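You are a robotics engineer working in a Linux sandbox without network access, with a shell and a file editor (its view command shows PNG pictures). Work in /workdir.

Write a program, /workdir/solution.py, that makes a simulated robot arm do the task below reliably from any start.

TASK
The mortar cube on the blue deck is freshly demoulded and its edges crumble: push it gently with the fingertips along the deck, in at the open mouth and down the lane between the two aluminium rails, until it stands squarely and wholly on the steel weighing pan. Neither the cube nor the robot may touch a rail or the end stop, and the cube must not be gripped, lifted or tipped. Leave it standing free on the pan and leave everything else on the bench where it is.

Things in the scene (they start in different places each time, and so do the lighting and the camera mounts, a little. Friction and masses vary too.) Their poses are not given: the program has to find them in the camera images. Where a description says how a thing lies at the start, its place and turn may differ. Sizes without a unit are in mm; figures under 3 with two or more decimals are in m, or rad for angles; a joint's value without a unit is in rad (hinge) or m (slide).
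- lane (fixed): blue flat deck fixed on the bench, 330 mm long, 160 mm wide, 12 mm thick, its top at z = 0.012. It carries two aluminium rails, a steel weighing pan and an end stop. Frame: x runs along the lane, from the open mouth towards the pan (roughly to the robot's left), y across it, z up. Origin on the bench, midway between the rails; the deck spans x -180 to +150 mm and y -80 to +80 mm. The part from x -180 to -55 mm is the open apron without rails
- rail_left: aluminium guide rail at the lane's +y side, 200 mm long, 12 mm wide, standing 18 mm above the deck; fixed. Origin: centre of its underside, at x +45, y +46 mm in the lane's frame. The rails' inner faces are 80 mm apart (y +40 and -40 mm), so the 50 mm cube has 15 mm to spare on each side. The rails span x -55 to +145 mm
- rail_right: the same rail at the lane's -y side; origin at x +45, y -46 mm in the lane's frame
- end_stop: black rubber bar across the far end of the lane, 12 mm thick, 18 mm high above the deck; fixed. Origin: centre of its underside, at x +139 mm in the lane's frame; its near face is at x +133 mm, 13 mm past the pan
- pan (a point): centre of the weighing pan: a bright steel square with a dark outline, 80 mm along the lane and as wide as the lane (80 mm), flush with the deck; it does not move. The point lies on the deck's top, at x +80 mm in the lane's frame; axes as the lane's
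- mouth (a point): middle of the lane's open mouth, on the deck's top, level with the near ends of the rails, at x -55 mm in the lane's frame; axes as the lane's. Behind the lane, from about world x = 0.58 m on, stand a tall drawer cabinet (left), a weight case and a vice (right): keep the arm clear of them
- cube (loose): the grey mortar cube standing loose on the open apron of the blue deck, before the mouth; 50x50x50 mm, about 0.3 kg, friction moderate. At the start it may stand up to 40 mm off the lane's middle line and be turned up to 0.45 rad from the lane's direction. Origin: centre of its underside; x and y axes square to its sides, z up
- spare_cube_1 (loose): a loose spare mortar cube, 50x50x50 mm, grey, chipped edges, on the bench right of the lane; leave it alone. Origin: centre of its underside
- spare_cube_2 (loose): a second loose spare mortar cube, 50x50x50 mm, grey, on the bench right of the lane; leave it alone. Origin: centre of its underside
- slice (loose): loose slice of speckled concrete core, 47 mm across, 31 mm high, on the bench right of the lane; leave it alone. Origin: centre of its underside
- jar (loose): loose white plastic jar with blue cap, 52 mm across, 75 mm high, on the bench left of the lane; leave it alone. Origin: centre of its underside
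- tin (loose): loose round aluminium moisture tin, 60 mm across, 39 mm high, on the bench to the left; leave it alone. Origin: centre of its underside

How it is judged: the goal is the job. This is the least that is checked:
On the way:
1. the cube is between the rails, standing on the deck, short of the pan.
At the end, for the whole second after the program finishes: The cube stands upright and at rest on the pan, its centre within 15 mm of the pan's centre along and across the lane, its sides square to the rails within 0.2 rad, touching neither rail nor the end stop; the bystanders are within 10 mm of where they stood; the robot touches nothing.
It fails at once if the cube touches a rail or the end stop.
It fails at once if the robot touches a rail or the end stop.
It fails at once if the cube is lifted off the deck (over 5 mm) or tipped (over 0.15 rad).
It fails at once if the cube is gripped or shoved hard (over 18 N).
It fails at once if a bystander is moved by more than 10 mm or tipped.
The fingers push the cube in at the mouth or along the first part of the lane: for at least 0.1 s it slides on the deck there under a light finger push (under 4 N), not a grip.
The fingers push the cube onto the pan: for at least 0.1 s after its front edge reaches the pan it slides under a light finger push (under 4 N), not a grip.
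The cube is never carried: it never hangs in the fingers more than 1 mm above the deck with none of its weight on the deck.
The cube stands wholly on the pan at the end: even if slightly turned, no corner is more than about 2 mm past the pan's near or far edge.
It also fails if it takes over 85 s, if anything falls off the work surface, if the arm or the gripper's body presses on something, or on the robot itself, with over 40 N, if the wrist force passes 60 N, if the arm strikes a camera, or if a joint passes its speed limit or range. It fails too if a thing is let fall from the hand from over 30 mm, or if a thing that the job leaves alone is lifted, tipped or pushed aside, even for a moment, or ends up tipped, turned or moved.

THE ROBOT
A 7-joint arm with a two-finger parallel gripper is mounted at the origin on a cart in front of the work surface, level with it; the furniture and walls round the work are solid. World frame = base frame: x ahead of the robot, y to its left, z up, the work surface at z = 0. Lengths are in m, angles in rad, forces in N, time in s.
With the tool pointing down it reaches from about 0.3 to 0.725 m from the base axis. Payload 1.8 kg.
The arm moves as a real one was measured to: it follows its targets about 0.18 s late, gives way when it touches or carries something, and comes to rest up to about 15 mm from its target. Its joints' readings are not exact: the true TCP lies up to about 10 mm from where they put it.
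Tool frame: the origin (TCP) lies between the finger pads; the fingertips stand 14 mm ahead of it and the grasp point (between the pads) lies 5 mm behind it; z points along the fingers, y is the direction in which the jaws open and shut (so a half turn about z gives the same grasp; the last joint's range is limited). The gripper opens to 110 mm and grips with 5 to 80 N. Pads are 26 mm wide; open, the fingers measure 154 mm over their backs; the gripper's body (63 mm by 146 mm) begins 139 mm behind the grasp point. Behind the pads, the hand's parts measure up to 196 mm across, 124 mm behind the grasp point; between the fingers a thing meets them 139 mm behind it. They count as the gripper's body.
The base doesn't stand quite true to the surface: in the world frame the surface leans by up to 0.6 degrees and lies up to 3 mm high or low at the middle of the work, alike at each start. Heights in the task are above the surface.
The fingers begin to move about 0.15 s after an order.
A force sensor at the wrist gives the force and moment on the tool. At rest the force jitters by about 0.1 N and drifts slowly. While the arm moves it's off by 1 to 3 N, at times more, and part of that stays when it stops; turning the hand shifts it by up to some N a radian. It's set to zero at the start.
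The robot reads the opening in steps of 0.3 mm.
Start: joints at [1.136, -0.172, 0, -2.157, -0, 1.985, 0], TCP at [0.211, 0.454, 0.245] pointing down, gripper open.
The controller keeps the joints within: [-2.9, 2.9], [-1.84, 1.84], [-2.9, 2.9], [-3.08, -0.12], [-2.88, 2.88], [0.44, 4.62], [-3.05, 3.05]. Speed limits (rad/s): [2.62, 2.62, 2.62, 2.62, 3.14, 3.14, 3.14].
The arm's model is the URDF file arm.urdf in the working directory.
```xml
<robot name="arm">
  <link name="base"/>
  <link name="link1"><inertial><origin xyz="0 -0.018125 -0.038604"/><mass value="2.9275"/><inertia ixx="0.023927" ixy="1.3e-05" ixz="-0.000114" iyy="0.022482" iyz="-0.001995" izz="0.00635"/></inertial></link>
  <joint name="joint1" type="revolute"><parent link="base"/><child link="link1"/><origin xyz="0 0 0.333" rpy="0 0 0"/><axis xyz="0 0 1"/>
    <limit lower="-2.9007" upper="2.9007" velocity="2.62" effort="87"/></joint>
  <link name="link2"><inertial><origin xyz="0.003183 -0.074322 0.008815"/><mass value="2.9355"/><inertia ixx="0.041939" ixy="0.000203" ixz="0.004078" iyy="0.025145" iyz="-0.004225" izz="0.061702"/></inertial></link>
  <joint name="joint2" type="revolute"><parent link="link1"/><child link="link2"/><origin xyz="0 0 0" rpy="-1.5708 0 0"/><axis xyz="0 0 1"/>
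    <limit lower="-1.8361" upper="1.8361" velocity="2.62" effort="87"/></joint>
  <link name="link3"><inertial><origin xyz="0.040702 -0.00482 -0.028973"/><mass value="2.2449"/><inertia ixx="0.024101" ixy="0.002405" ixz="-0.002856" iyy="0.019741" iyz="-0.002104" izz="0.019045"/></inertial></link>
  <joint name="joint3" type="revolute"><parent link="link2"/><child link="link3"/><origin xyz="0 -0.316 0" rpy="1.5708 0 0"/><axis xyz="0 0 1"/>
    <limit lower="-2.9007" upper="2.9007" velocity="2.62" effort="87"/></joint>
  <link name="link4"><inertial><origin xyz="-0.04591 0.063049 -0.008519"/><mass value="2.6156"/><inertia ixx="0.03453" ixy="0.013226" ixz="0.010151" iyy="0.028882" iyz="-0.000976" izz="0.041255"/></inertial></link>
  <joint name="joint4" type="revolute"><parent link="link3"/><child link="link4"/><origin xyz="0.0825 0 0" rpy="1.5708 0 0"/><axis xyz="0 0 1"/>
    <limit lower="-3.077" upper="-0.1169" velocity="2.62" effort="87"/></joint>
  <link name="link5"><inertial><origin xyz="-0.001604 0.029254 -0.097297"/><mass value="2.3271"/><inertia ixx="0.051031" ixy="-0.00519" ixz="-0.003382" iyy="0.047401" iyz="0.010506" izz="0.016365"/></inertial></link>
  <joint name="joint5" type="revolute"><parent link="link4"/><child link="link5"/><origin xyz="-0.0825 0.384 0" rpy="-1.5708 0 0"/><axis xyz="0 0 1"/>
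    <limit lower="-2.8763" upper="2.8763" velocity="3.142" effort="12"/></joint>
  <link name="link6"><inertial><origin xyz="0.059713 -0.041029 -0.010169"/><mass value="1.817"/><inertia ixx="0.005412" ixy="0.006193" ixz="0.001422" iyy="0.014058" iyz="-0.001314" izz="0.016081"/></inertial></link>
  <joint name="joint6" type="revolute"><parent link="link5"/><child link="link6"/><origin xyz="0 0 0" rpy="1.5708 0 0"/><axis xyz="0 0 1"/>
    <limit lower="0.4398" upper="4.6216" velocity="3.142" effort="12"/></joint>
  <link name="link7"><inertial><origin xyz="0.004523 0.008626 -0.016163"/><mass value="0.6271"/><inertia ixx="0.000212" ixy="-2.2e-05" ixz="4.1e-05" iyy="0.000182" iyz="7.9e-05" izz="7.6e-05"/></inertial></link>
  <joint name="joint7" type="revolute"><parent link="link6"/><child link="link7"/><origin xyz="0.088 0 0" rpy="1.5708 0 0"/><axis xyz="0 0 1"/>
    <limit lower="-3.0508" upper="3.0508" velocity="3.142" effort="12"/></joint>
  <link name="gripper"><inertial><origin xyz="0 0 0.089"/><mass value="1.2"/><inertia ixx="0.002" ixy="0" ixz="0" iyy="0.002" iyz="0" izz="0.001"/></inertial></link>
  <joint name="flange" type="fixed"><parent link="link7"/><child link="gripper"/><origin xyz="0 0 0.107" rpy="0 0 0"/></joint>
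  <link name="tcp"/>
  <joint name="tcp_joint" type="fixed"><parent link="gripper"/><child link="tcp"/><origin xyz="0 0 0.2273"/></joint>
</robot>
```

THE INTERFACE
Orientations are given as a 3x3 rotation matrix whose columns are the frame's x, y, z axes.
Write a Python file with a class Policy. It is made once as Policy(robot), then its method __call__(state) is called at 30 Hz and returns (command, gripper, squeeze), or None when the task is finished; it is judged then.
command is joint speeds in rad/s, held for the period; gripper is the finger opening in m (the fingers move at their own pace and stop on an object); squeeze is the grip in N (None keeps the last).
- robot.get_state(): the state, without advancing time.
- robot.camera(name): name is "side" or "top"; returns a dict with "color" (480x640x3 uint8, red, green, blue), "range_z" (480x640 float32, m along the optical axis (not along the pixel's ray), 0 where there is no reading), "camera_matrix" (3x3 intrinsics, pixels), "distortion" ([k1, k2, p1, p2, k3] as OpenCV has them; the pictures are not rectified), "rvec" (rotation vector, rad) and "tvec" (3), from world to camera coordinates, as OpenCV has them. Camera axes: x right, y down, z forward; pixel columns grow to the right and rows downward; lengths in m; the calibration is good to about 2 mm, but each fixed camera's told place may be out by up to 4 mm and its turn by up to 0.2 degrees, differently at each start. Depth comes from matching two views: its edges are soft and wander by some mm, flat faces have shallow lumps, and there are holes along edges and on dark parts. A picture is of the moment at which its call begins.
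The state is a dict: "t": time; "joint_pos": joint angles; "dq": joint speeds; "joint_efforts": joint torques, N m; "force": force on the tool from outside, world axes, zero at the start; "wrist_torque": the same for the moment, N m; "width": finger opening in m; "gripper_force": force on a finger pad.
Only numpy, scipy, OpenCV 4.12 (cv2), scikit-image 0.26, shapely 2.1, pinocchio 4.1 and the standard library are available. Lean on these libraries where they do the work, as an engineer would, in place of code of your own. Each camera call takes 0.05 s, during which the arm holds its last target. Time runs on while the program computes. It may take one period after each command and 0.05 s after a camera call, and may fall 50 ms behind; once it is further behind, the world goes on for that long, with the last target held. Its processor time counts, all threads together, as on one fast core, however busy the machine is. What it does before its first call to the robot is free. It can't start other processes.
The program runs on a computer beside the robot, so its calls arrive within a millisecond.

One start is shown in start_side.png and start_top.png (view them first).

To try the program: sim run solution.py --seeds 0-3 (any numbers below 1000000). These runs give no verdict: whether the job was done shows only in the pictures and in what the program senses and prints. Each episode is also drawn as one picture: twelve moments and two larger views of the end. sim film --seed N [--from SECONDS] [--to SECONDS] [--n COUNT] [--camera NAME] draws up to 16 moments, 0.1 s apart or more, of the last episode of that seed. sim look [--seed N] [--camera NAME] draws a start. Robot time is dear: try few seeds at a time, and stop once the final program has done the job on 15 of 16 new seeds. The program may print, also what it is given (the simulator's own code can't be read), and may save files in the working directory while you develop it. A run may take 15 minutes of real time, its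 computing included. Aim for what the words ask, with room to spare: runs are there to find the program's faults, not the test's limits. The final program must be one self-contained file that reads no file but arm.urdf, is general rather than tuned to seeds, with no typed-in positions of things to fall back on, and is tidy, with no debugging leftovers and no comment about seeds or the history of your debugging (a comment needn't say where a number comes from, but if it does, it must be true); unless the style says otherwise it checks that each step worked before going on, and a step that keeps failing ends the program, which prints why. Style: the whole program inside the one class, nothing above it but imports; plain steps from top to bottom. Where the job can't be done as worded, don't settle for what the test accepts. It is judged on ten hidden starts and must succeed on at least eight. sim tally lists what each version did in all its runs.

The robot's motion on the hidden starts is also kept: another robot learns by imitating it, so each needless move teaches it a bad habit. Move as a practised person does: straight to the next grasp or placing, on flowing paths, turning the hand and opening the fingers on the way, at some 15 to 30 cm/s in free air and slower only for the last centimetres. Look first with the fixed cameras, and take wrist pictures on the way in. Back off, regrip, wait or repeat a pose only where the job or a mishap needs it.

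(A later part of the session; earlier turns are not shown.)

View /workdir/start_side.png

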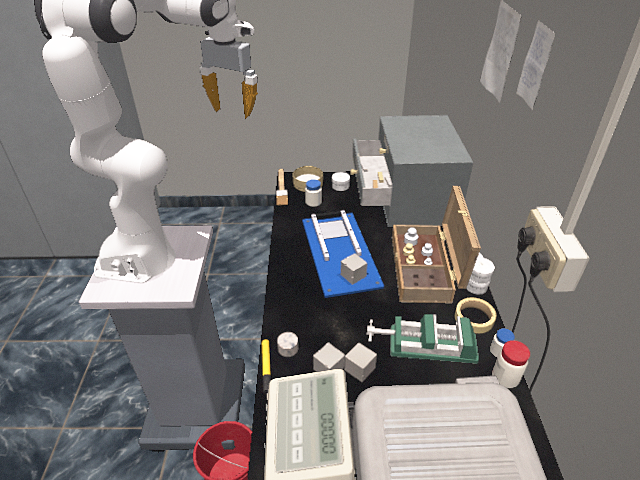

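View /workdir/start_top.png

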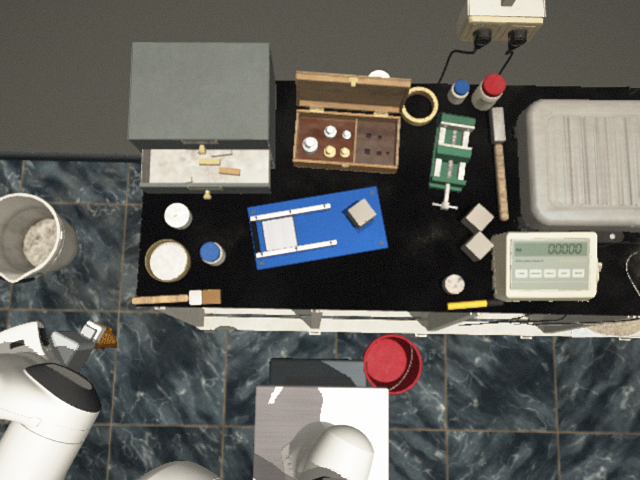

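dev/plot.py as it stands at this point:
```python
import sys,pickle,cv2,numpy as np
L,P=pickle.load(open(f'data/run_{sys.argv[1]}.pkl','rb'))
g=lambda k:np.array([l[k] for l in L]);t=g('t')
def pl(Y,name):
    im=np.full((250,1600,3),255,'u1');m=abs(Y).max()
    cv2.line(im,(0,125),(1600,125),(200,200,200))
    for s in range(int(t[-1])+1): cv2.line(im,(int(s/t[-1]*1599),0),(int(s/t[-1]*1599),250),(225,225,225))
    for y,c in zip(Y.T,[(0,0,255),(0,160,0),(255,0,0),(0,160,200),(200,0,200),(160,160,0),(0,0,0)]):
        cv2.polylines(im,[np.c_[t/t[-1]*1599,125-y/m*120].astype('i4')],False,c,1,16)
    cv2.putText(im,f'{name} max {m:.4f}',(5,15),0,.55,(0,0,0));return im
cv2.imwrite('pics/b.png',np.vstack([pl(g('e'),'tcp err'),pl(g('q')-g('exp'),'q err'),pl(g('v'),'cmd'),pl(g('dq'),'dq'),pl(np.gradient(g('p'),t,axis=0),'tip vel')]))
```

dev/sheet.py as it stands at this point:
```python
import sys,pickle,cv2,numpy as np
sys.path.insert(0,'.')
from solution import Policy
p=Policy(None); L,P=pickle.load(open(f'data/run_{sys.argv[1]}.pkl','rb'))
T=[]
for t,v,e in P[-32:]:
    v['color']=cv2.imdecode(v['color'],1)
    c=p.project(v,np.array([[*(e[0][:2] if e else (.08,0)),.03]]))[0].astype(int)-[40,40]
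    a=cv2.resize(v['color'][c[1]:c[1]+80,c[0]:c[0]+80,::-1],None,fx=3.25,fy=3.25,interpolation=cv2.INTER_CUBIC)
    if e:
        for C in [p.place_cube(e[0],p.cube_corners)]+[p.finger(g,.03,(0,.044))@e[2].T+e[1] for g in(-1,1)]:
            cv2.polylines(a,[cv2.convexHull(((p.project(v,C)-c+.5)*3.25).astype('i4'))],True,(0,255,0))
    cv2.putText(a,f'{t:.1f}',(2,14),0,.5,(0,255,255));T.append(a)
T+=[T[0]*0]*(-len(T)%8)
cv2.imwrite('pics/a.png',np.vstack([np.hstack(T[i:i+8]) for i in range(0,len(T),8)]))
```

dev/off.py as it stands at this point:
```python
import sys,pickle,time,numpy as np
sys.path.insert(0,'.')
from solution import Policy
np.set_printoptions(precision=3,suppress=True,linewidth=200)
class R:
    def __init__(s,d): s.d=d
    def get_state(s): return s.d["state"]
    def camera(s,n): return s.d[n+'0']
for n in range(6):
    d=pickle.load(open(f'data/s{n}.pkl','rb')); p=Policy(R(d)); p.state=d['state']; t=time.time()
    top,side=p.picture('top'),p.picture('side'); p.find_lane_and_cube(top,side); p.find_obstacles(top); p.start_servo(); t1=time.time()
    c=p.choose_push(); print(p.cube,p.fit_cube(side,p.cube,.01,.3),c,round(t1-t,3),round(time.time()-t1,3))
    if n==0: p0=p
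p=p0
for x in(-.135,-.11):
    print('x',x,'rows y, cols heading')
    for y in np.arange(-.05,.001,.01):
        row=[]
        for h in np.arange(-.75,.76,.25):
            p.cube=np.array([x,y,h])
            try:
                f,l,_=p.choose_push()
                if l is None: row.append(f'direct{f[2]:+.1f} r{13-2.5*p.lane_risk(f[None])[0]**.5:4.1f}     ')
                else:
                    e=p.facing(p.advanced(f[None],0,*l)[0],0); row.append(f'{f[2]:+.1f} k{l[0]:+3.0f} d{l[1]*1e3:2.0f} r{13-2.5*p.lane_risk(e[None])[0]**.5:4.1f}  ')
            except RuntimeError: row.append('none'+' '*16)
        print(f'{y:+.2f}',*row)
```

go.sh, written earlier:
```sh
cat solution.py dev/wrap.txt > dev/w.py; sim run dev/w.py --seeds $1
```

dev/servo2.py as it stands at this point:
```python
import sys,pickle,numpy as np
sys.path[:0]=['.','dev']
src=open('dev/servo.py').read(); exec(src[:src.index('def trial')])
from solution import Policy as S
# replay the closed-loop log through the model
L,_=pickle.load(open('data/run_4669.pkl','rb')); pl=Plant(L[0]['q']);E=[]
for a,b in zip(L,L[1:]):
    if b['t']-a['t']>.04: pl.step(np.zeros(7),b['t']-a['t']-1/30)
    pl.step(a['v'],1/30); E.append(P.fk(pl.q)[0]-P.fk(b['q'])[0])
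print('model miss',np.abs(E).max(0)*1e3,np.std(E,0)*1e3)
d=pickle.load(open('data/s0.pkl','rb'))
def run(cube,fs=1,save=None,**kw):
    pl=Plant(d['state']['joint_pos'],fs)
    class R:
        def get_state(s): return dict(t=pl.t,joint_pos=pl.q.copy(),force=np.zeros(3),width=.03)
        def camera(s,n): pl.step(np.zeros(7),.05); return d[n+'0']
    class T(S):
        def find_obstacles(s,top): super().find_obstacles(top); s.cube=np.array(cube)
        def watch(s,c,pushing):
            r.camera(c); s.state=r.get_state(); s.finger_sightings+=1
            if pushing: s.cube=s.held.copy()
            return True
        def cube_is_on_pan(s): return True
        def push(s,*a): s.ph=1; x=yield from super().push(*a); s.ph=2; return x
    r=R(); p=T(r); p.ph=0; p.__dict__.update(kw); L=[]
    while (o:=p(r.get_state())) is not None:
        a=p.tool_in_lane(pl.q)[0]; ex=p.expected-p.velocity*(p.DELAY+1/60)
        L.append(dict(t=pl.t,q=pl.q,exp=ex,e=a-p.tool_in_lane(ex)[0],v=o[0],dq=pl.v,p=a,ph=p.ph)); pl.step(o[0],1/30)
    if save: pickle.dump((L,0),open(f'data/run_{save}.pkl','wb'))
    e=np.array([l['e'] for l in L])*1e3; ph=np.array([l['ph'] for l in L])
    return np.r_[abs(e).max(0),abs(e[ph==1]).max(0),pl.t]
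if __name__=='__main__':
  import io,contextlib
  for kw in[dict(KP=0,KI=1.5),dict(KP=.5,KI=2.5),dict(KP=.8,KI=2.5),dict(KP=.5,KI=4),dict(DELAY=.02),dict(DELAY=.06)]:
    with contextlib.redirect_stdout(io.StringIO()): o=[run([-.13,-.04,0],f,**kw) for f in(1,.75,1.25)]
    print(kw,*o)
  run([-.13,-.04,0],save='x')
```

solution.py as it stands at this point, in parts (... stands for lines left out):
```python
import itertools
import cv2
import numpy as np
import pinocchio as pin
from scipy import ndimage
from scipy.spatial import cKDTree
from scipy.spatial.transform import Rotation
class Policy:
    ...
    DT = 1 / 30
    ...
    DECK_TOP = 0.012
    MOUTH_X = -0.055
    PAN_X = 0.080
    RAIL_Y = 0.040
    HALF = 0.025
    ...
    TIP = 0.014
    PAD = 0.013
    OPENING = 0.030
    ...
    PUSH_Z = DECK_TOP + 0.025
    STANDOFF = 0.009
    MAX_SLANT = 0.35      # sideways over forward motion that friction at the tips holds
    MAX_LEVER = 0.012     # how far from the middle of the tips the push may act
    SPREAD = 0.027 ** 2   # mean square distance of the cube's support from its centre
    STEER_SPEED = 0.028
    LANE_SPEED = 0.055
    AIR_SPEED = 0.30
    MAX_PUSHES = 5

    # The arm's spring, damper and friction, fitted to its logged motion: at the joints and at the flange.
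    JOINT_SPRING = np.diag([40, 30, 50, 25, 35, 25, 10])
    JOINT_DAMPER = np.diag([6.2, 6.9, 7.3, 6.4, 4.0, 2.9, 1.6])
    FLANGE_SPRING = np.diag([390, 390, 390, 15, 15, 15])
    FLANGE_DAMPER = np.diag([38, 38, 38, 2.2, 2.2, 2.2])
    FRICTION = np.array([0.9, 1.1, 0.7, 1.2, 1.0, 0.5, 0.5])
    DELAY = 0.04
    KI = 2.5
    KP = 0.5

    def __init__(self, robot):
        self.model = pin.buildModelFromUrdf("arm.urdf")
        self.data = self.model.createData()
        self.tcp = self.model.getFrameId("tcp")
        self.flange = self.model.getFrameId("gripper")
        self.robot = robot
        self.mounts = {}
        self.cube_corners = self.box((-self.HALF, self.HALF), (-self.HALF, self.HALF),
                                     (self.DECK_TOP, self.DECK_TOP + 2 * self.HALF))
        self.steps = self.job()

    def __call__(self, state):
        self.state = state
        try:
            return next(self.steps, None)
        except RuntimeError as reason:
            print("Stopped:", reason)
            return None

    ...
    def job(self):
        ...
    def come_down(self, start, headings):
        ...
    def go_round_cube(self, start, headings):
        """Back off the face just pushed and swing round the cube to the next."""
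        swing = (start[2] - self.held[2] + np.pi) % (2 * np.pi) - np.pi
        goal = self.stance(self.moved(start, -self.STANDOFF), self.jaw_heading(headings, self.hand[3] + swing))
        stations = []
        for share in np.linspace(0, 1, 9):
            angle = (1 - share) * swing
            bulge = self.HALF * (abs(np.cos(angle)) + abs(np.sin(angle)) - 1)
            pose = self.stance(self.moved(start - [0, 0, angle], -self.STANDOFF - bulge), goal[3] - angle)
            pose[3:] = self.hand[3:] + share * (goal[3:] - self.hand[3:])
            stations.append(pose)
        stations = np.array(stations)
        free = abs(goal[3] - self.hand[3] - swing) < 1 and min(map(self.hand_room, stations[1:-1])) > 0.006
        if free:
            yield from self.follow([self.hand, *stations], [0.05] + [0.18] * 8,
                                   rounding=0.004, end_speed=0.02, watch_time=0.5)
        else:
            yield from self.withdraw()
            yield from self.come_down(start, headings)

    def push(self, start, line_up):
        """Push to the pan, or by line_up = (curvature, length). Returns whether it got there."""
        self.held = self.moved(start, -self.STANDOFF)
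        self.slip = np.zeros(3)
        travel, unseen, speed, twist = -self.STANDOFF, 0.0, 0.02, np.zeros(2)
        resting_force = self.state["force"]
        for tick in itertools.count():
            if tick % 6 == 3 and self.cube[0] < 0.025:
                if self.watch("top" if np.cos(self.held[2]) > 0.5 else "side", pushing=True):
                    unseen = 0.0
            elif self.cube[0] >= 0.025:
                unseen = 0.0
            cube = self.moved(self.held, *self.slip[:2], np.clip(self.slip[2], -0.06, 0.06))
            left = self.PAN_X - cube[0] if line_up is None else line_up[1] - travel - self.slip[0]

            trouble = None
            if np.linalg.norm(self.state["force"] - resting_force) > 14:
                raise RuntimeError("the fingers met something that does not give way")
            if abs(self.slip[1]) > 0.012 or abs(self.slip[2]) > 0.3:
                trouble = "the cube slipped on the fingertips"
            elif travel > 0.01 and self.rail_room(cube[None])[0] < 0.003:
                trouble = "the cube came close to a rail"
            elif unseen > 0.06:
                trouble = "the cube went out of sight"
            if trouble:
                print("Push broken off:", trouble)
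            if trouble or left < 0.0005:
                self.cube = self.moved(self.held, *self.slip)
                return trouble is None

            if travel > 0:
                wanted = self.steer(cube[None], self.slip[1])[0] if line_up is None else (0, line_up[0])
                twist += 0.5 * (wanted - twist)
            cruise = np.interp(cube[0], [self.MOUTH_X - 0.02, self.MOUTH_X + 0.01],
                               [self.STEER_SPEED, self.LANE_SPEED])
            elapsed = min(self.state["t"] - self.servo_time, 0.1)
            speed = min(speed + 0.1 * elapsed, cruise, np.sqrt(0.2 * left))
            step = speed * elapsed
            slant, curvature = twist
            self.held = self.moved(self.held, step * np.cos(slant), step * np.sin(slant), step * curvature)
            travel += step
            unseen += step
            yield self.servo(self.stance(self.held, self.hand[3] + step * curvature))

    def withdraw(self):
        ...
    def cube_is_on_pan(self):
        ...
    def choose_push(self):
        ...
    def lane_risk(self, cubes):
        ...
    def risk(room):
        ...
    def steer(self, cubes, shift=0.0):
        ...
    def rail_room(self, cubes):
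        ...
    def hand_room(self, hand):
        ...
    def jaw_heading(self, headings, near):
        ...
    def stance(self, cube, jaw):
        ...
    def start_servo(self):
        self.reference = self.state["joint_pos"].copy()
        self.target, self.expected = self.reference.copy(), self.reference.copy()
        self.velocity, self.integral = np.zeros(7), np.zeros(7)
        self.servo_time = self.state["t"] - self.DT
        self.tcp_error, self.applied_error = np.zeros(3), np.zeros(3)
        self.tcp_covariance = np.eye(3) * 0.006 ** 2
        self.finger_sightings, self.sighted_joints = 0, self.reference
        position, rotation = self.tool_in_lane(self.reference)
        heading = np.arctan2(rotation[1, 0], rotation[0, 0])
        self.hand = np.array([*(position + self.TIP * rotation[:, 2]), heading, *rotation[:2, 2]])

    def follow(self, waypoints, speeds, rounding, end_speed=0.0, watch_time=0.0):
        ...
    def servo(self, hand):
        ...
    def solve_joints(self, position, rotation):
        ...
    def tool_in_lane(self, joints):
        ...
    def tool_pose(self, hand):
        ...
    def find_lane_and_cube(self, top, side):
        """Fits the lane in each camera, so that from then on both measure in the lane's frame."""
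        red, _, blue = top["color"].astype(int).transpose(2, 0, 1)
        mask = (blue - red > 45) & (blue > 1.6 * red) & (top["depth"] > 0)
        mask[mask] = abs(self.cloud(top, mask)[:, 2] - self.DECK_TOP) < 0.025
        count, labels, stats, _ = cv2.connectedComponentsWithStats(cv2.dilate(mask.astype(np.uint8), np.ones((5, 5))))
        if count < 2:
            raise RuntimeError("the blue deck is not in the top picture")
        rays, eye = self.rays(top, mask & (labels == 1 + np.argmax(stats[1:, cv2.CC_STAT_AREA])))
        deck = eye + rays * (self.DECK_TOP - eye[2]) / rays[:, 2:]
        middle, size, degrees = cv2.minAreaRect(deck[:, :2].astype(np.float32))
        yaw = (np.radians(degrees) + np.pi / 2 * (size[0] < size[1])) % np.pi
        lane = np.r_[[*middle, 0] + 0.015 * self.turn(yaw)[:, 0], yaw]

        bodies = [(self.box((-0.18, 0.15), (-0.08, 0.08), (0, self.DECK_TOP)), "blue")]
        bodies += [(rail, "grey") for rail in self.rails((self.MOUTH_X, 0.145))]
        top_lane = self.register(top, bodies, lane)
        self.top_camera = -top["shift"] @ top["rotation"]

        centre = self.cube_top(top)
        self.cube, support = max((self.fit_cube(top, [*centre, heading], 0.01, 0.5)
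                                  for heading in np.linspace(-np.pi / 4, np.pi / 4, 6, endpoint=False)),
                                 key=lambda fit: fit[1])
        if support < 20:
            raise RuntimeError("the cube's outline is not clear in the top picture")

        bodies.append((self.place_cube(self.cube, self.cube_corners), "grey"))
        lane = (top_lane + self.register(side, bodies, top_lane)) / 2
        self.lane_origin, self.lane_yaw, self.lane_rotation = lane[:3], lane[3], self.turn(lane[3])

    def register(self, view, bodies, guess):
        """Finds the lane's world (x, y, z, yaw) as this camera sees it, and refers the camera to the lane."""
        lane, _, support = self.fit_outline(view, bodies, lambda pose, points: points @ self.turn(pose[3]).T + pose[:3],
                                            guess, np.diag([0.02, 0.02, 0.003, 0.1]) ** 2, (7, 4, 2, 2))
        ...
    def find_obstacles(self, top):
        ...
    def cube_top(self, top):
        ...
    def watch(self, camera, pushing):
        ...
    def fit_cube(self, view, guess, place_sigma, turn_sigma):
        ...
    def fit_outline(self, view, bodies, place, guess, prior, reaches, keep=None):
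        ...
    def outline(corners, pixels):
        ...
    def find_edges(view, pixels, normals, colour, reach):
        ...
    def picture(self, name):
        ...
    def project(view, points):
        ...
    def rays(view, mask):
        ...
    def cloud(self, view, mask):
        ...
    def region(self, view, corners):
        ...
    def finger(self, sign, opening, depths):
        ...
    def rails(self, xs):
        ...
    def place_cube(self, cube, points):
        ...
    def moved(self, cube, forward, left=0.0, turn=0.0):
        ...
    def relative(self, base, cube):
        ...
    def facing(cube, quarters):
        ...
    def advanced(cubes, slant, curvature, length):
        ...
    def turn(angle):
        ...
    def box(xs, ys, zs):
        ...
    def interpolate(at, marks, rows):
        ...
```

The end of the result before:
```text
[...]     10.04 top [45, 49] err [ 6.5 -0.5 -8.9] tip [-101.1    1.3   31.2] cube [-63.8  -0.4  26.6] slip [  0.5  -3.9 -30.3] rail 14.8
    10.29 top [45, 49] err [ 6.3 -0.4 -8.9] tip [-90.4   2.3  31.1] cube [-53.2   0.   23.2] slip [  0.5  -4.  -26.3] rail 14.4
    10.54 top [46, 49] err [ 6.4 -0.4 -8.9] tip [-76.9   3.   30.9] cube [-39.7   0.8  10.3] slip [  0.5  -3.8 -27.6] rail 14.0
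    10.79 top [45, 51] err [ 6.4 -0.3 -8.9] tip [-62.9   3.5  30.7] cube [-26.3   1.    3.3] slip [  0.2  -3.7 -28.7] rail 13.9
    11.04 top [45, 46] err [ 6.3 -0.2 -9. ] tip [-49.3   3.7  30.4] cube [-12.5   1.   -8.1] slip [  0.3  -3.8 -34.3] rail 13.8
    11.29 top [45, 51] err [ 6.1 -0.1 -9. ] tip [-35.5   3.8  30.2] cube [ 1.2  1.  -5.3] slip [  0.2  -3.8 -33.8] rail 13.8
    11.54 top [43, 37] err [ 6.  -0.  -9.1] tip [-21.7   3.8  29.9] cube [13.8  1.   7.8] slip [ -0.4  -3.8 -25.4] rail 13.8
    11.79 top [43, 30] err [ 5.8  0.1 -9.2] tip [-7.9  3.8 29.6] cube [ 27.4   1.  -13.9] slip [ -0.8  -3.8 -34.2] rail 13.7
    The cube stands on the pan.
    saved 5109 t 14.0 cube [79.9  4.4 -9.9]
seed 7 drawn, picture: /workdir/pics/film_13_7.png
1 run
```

```bash
cd /workdir; python3 dev/plot.py 5109; sed -i 's/P\[-32:\]/P[:24]/' dev/sheet.py; python3 dev/sheet.py 5109
```

View /workdir/pics/b.png

View /workdir/pics/a.png

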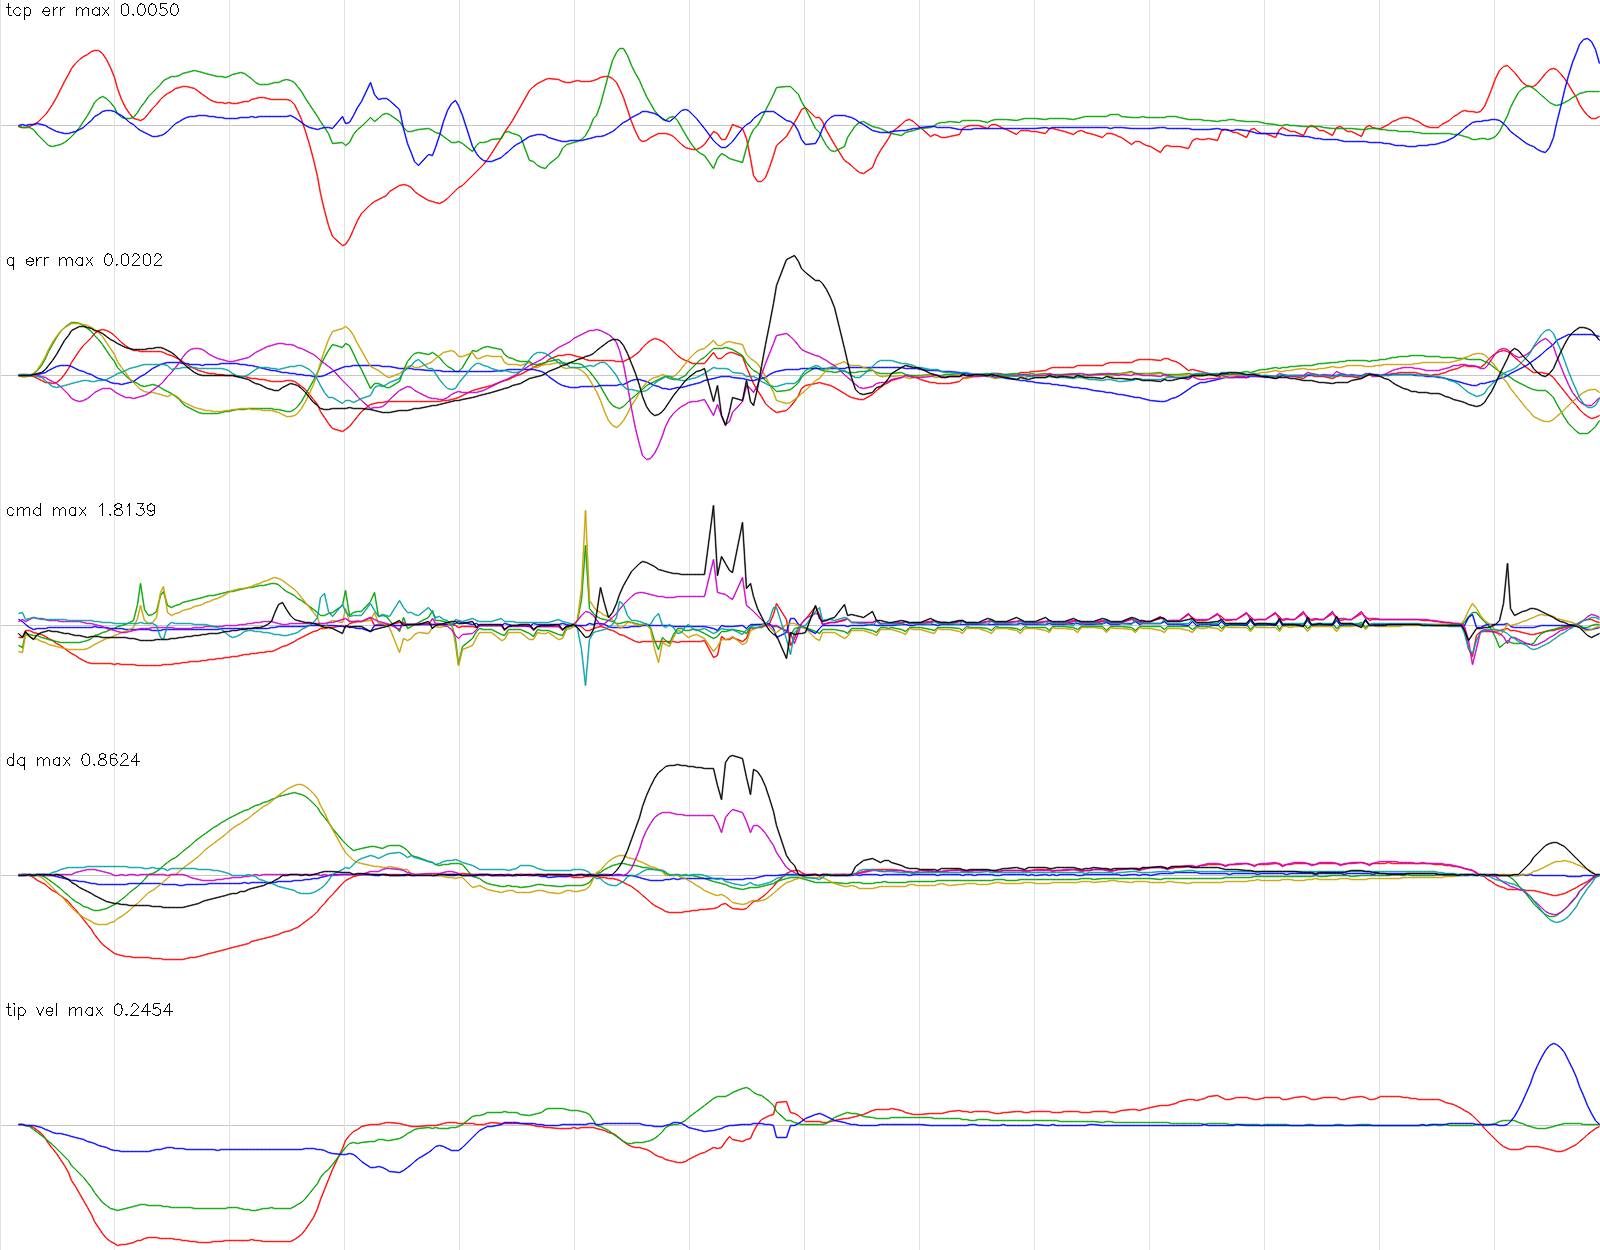

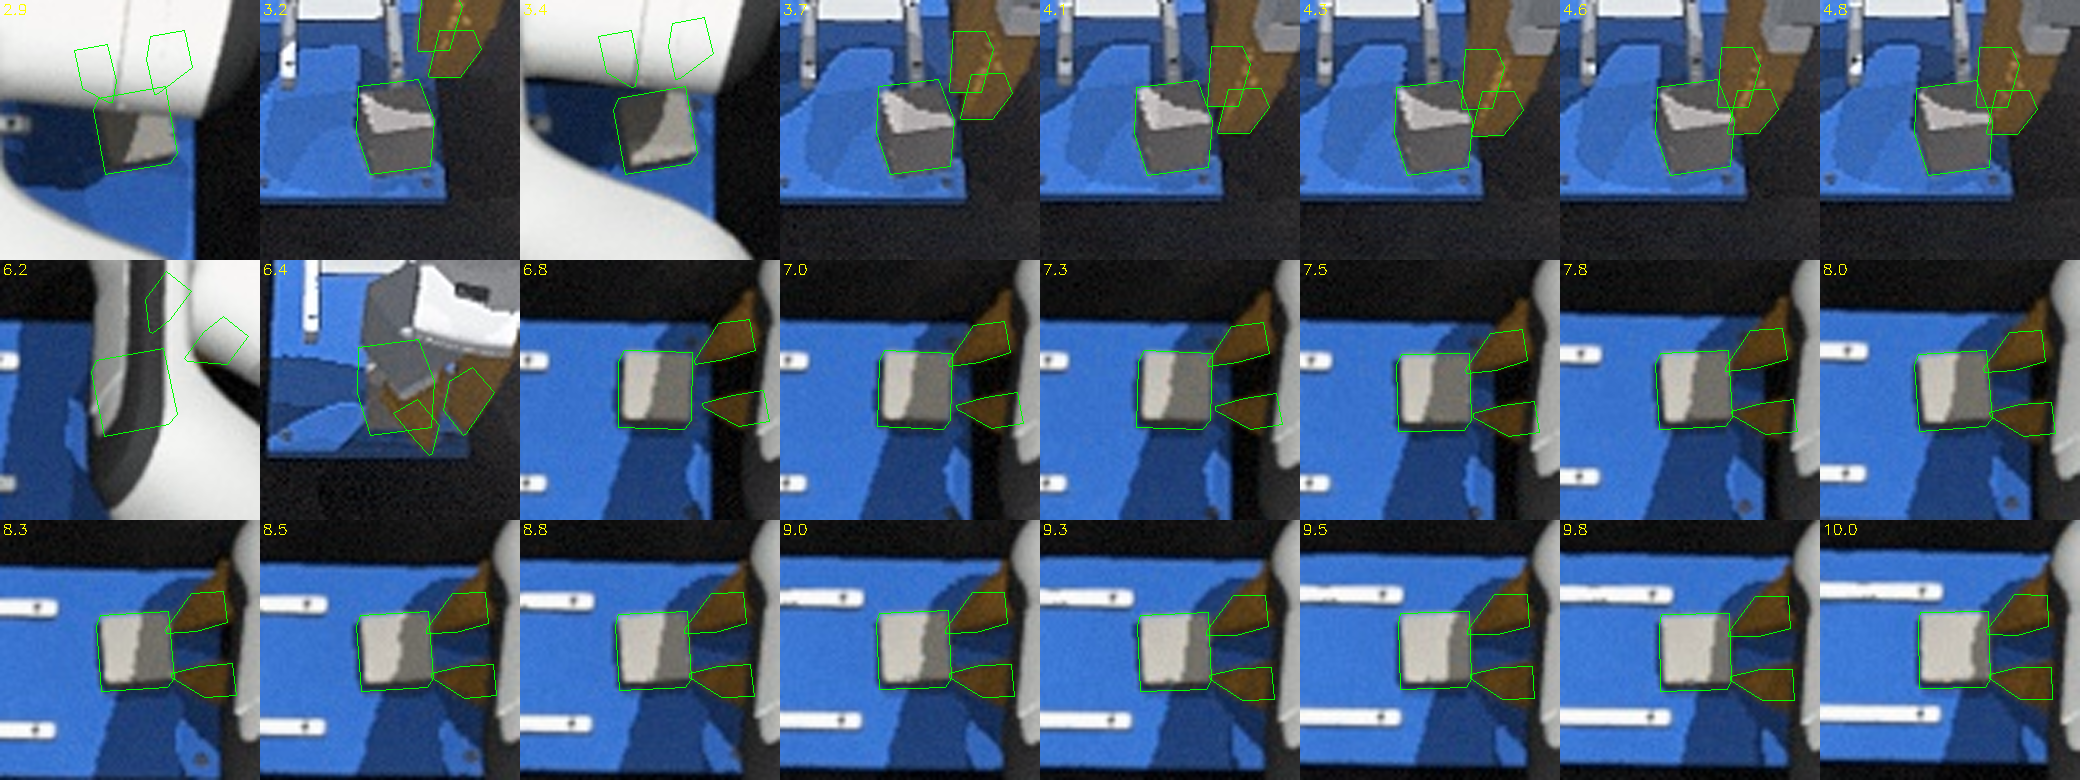

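```bash
cd /workdir; python3 - <<'E'
s=open('solution.py').read()
def rep(a,b):
    global s
    assert s.count(a)==1,(a,s.count(a)); s=s.replace(a,b)
rep('''        bodies.append((self.place_cube(self.cube, self.cube_corners), "grey"))
        lane = (top_lane + self.register(side, bodies, top_lane)) / 2
''','''        # The side camera judges distance along the lane poorly, so it is made to agree about the cube.
        lane = (top_lane + self.register(side, bodies, top_lane)) / 2
        cube, support = self.fit_cube(side, self.cube, 0.01, 0.03)
        if support >= 20:
            self.mounts["side"]["shift"] += side["rotation"][:, :2] @ (cube - self.cube)[:2]
''')
rep("    DELAY = 0.04\n    KI = 2.5\n    KP = 0.5\n","""    DELAY = 0.04
    # World offset of the true TCP from the joints' reading, as typically measured over the deck;
    # the cameras refine it in every run.
    USUAL_TCP_ERROR = np.array([0.001, 0.005, -0.007])
""")
rep("self.KI *","2.5 *");rep("self.KP *","0.6 *")
rep("self.tcp_error, self.applied_error = np.zeros(3), np.zeros(3)","self.tcp_error = self.USUAL_TCP_ERROR @ self.lane_rotation\n        self.applied_error = self.tcp_error.copy()")
rep("self.hand = np.array([*(position + self.TIP * rotation[:, 2])","self.hand = np.array([*(position + self.tcp_error + self.TIP * rotation[:, 2])")
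rep("abs(np.sin(angle)) - 1)\n","abs(np.sin(angle)) - 1) + 0.005 * np.sin(np.pi * share)\n")
rep("-0.06, 0.06))\n            left","-0.08, 0.08))\n            left")
rep('''            if np.linalg.norm(self.state["force"] - resting_force) > 14:
                raise RuntimeError("the fingers met something that does not give way")
            if abs(''','''            usual_force = usual_force + 0.06 * (self.state["force"] - usual_force)
            if np.linalg.norm(self.state["force"] - usual_force) > 8:
                trouble = "the fingers met something that does not give way"
            elif abs(''')
rep("resting_force = self","usual_force = self")
open('solution.py','w').write(s)
s=open('dev/wrap.txt').read()
s=s.replace("        if VERB: print(","""        if pushing: s.minrail=min(s.minrail,s.rail_room(s.cube[None])[0]); s.maxslip=np.maximum(s.maxslip,abs(s.slip)); s.lastseen=s.cube.copy()
        if not pushing or s.first or min(s.sup)<20: s.first=False; print(""").replace("s.sup=[]\n    def __call__","s.sup=[]; s.minrail=1; s.maxslip=np.zeros(3); s.first=False; s.minroom=1\n    def __call__")
s=s.replace("    def crop(","    def push(s,*a):\n        s.first=True; return (yield from super().push(*a))\n    def crop(")
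s=s.replace("'cube',s.cube*1e3)\n","""'cube',s.cube*1e3,'lastseen',s.lastseen*1e3,'minrail',round(s.minrail*1e3,1),'maxslip',s.maxslip*1e3,'handroom',round(1e3*min(s.hand_room(np.r_[l['p'],l['hand'][3:]]) for l in s.L[::2]),1),'q7',np.array([f([l['q'][6] for l in s.L]) for f in(min,max)]))\n""",1)
s=s.replace(",'rail',round(13-2.5*s.lane_risk(r[0][None])[0]**.5,1)",",'rail',round(13-2.5*s.lane_risk(r[0][None])[0]**.5,1) if r[1] is None else ''").replace("r[0]*1e3,r[1],","r[0]*1e3,r[1] and (round(r[1][0]),round(r[1][1]*1e3)),")
open('dev/wrap.txt','w').write(s)
E
python3 dev/off.py | head -6 | cut -c1-90; bash dev/go.sh 7,22,31,41
```

```text
[-0.117 -0.016 -0.528] (array([-0.117, -0.016, -0.499]), np.int64(61)) (array([-0.117, -0.
[-0.136 -0.019 -1.334] (array([-0.136, -0.019, -1.353]), np.int64(60)) (array([-0.136, -0.
[-0.138 -0.014 -0.136] (array([-0.138, -0.014, -0.138]), np.int64(58)) (array([-0.138, -0.
[-0.13  -0.008  0.67 ] (array([-0.13 , -0.008,  0.67 ]), np.int64(62)) (array([-0.13 , -0.
[-0.132  0.022 -0.788] (array([-0.132,  0.022, -0.793]), np.int64(59)) (array([-0.132,  0.
[-0.107  0.002 -0.834] (array([-0.107,  0.002, -0.826]), np.int64(62)) (array([-0.107,  0.
seed 7: ran (15.29 s, 0.16 s of it while the program computed)
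  peaks (forces smoothed over 0.04 s; joint_speed as a share of its limit): {'wrist_N': 1.37, 'joint_speed': 0.28}
  printed:
    plan [510.9  47.3  -0.5] 1.54 [-132.   -40.  1760.7] (0, 20) room inf rail 
    2.93 top [0] err [ 5.  -0.9 -7. ] tip [-120.1  -61.7  116.8]
    3.18 side [41] err [ 9.4  1.1 -3.8] tip [-122.3  -70.9  104.3]
    3.43 top [0] err [ 9.4  1.1 -3.8] tip [-122.5  -79.5   81.5]
    3.68 side [36] err [10.1  1.6 -4. ] tip [-124.2  -84.5   57.1]
    4.07 side [36, 55] err [ 9.9  1.9 -4.2] tip [-124.6  -86.3   37.6] cube [-132.2  -40.1  183.3] slip [0. 0. 0.] rail 48.1
    plan [510.9  47.3  -0.5] 1.54 [-136.2  -20.6  182.7] None room inf rail 12.7
    6.17 top [2] err [11.3  1.  -5.1] tip [-174.6  -69.4   33.9]
    6.42 side [43] err [ 9.1  0.2 -5.4] tip [-186.1  -52.9   32.3]
    6.8 top [43, 52] err [ 9.1 -0.5 -5.2] tip [-182.4  -30.2   32.4] cube [-134.2  -20.8 1725.5] slip [0. 0. 0.] rail 50.6
    The cube stands on the pan.
    saved 5109 t 13.8 cube [79.7  5.6 -4.5] lastseen [ 38.    0.9 -11.4] minrail 12.7 maxslip [ 0.8  2.  37.3] handroom 14.7 q7 [-0.3  0.9]
seed 22: ran (15.28 s, 0.18 s of it while the program computed)
  peaks (forces smoothed over 0.04 s; joint_speed as a share of its limit): {'wrist_N': 1.34, 'joint_speed': 0.34}
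  printed:
    plan [525.3 -36.5  -2.3] 1.71 [-136.5  -19.8 1234.5] (13, 20) room inf rail 
    3.23 top [16] err [ 4.8 -1.7 -7. ] tip [-137.6  -41.5  116.6]
    3.48 side [29] err [ 9.2 -1.3 -3.2] tip [-143.3  -51.3  104.7]
    3.73 top [20] err [11.2 -1.  -5.6] tip [-146.   -58.5   79.4]
    3.98 side [29] err [11.  -1.3 -5.7] tip [-151.4  -63.    55.6]
    4.37 side [29, 61] err [11.  -1.3 -5.7] tip [-153.   -64.5   37.9] cube [-136.5  -19.7 -338.4] slip [0. 0. 0.] rail 58.7
    plan [525.3 -36.5  -2.3] 1.71 [-130.7   -1.  -135.5] None room 24.5 rail 13.0
    6.4 top [5] err [11.  -1.4 -5.9] tip [-181.6  -36.2   33.6]
    6.65 side [42] err [ 9.6 -1.5 -6.7] tip [-187.5  -17.4   31.6]
    7.03 top [36, 56] err [ 9.7 -1.5 -6.7] tip [-177.1    5.4   32.6] cube [-130.2   -1.3 1417.1] slip [0. 0. 0.] rail 51.0
    The cube stands on the pan.
    saved 5253 t 13.8 cube [82.6  5.  -9.4] lastseen [25.4  1.4 -6.7] minrail 13.2 maxslip [ 2.1  1.2 33. ] handroom 15.0 q7 [-0.3  0.8]
seed 31: ran (15.66 s, 0.17 s of it while the program computed)
  peaks (forces smoothed over 0.04 s; joint_speed as a share of its limit): {'wrist_N': 1.35, 'joint_speed': 0.31}
  printed:
    plan [507.9  -3.4  -1.6] 1.64 [-139.7  -40.4 1477.1] (7, 25) room inf rail 
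    3.13 top [20] err [ 7.4 -0.6 -7.8] tip [-134.5  -63.1  114.9]
    3.38 side [38] err [ 7.7 -0.3 -5.8] tip [-141.3  -73.7  100.8]
    3.63 top [26] err [ 7.8  0.2 -6.1] tip [-144.6  -81.5   78.2]
    3.88 side [38] err [ 7.8  0.2 -6.1] tip [-146.   -85.5   56.6]
    4.27 side [35, 53] err [ 7.7  0.3 -6.3] tip [-146.6  -86.9   37.1] cube [-140.1  -40.7  -90.2] slip [0. 0. 0.] rail 59.7
    plan [507.9  -3.4  -1.6] 1.64 [-137.9  -15.8   22.1] None room 20.2 rail 12.1
    6.52 top [0] err [ 8.  -0.1 -6.2] tip [-182.3  -58.4   34.1]
    6.77 side [45] err [ 6.4 -0.8 -7.1] tip [-191.1  -41.    31.6]
    7.15 top [35, 55] err [ 6.  -1.4 -6.6] tip [-185.3  -17.7   33. ] cube [-138.2  -16.  1590.8] slip [0. 0. 0.] rail 57.7
    The cube stands on the pan.
    saved 5079 t 14.2 cube [80.5  1.5  3.4] lastseen [38.1  1.8  3.4] minrail 12.3 maxslip [ 0.7  1.1 37.2] handroom 15.6 q7 [-0.4  0.8]
seed 41: ran (12.49 s, 0.14 s of it while the program computed)
  peaks (forces smoothed over 0.04 s; joint_speed as a share of its limit): {'wrist_N': 1.43, 'joint_speed': 0.36}
  printed:
    plan [537.1  60.4  -6.8] 1.78 [-136.9    1.7 -364.4] None room inf rail 11.6
    2.92 top [38] err [ 9.  -2.1 -7.4] tip [-147.7   17.4  114.8]
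    3.17 side [39] err [ 8.7 -2.5 -8.7] tip [-164.3   14.4   97.4]
    3.42 top [42] err [ 9.1 -2.2 -9. ] tip [-175.4   17.5   75.8]
    3.67 side [36] err [ 8.8 -2.3 -9.6] tip [-180.7   19.    54.2]
    4.06 top [41, 54] err [ 8.7 -1.8 -9.7] tip [-181.8   18.6   34.7] cube [-136.9    1.7 -362.5] slip [0. 0. 0.] rail 55.1
    The cube stands on the pan.
    saved 5371 t 11.0 cube [81.3  3.4 -4.5] lastseen [27.1  1.  15.3] minrail 10.2 maxslip [ 1.7  1.7 35.2] handroom 12.9 q7 [-2.6  0. ]
seed 7 drawn, picture: /workdir/pics/film_17_7.png
seed 22 drawn, picture: /workdir/pics/film_17_22.png
seed 31 drawn, picture: /workdir/pics/film_17_31.png
seed 41 drawn, picture: /workdir/pics/film_17_41.png
4 run
```

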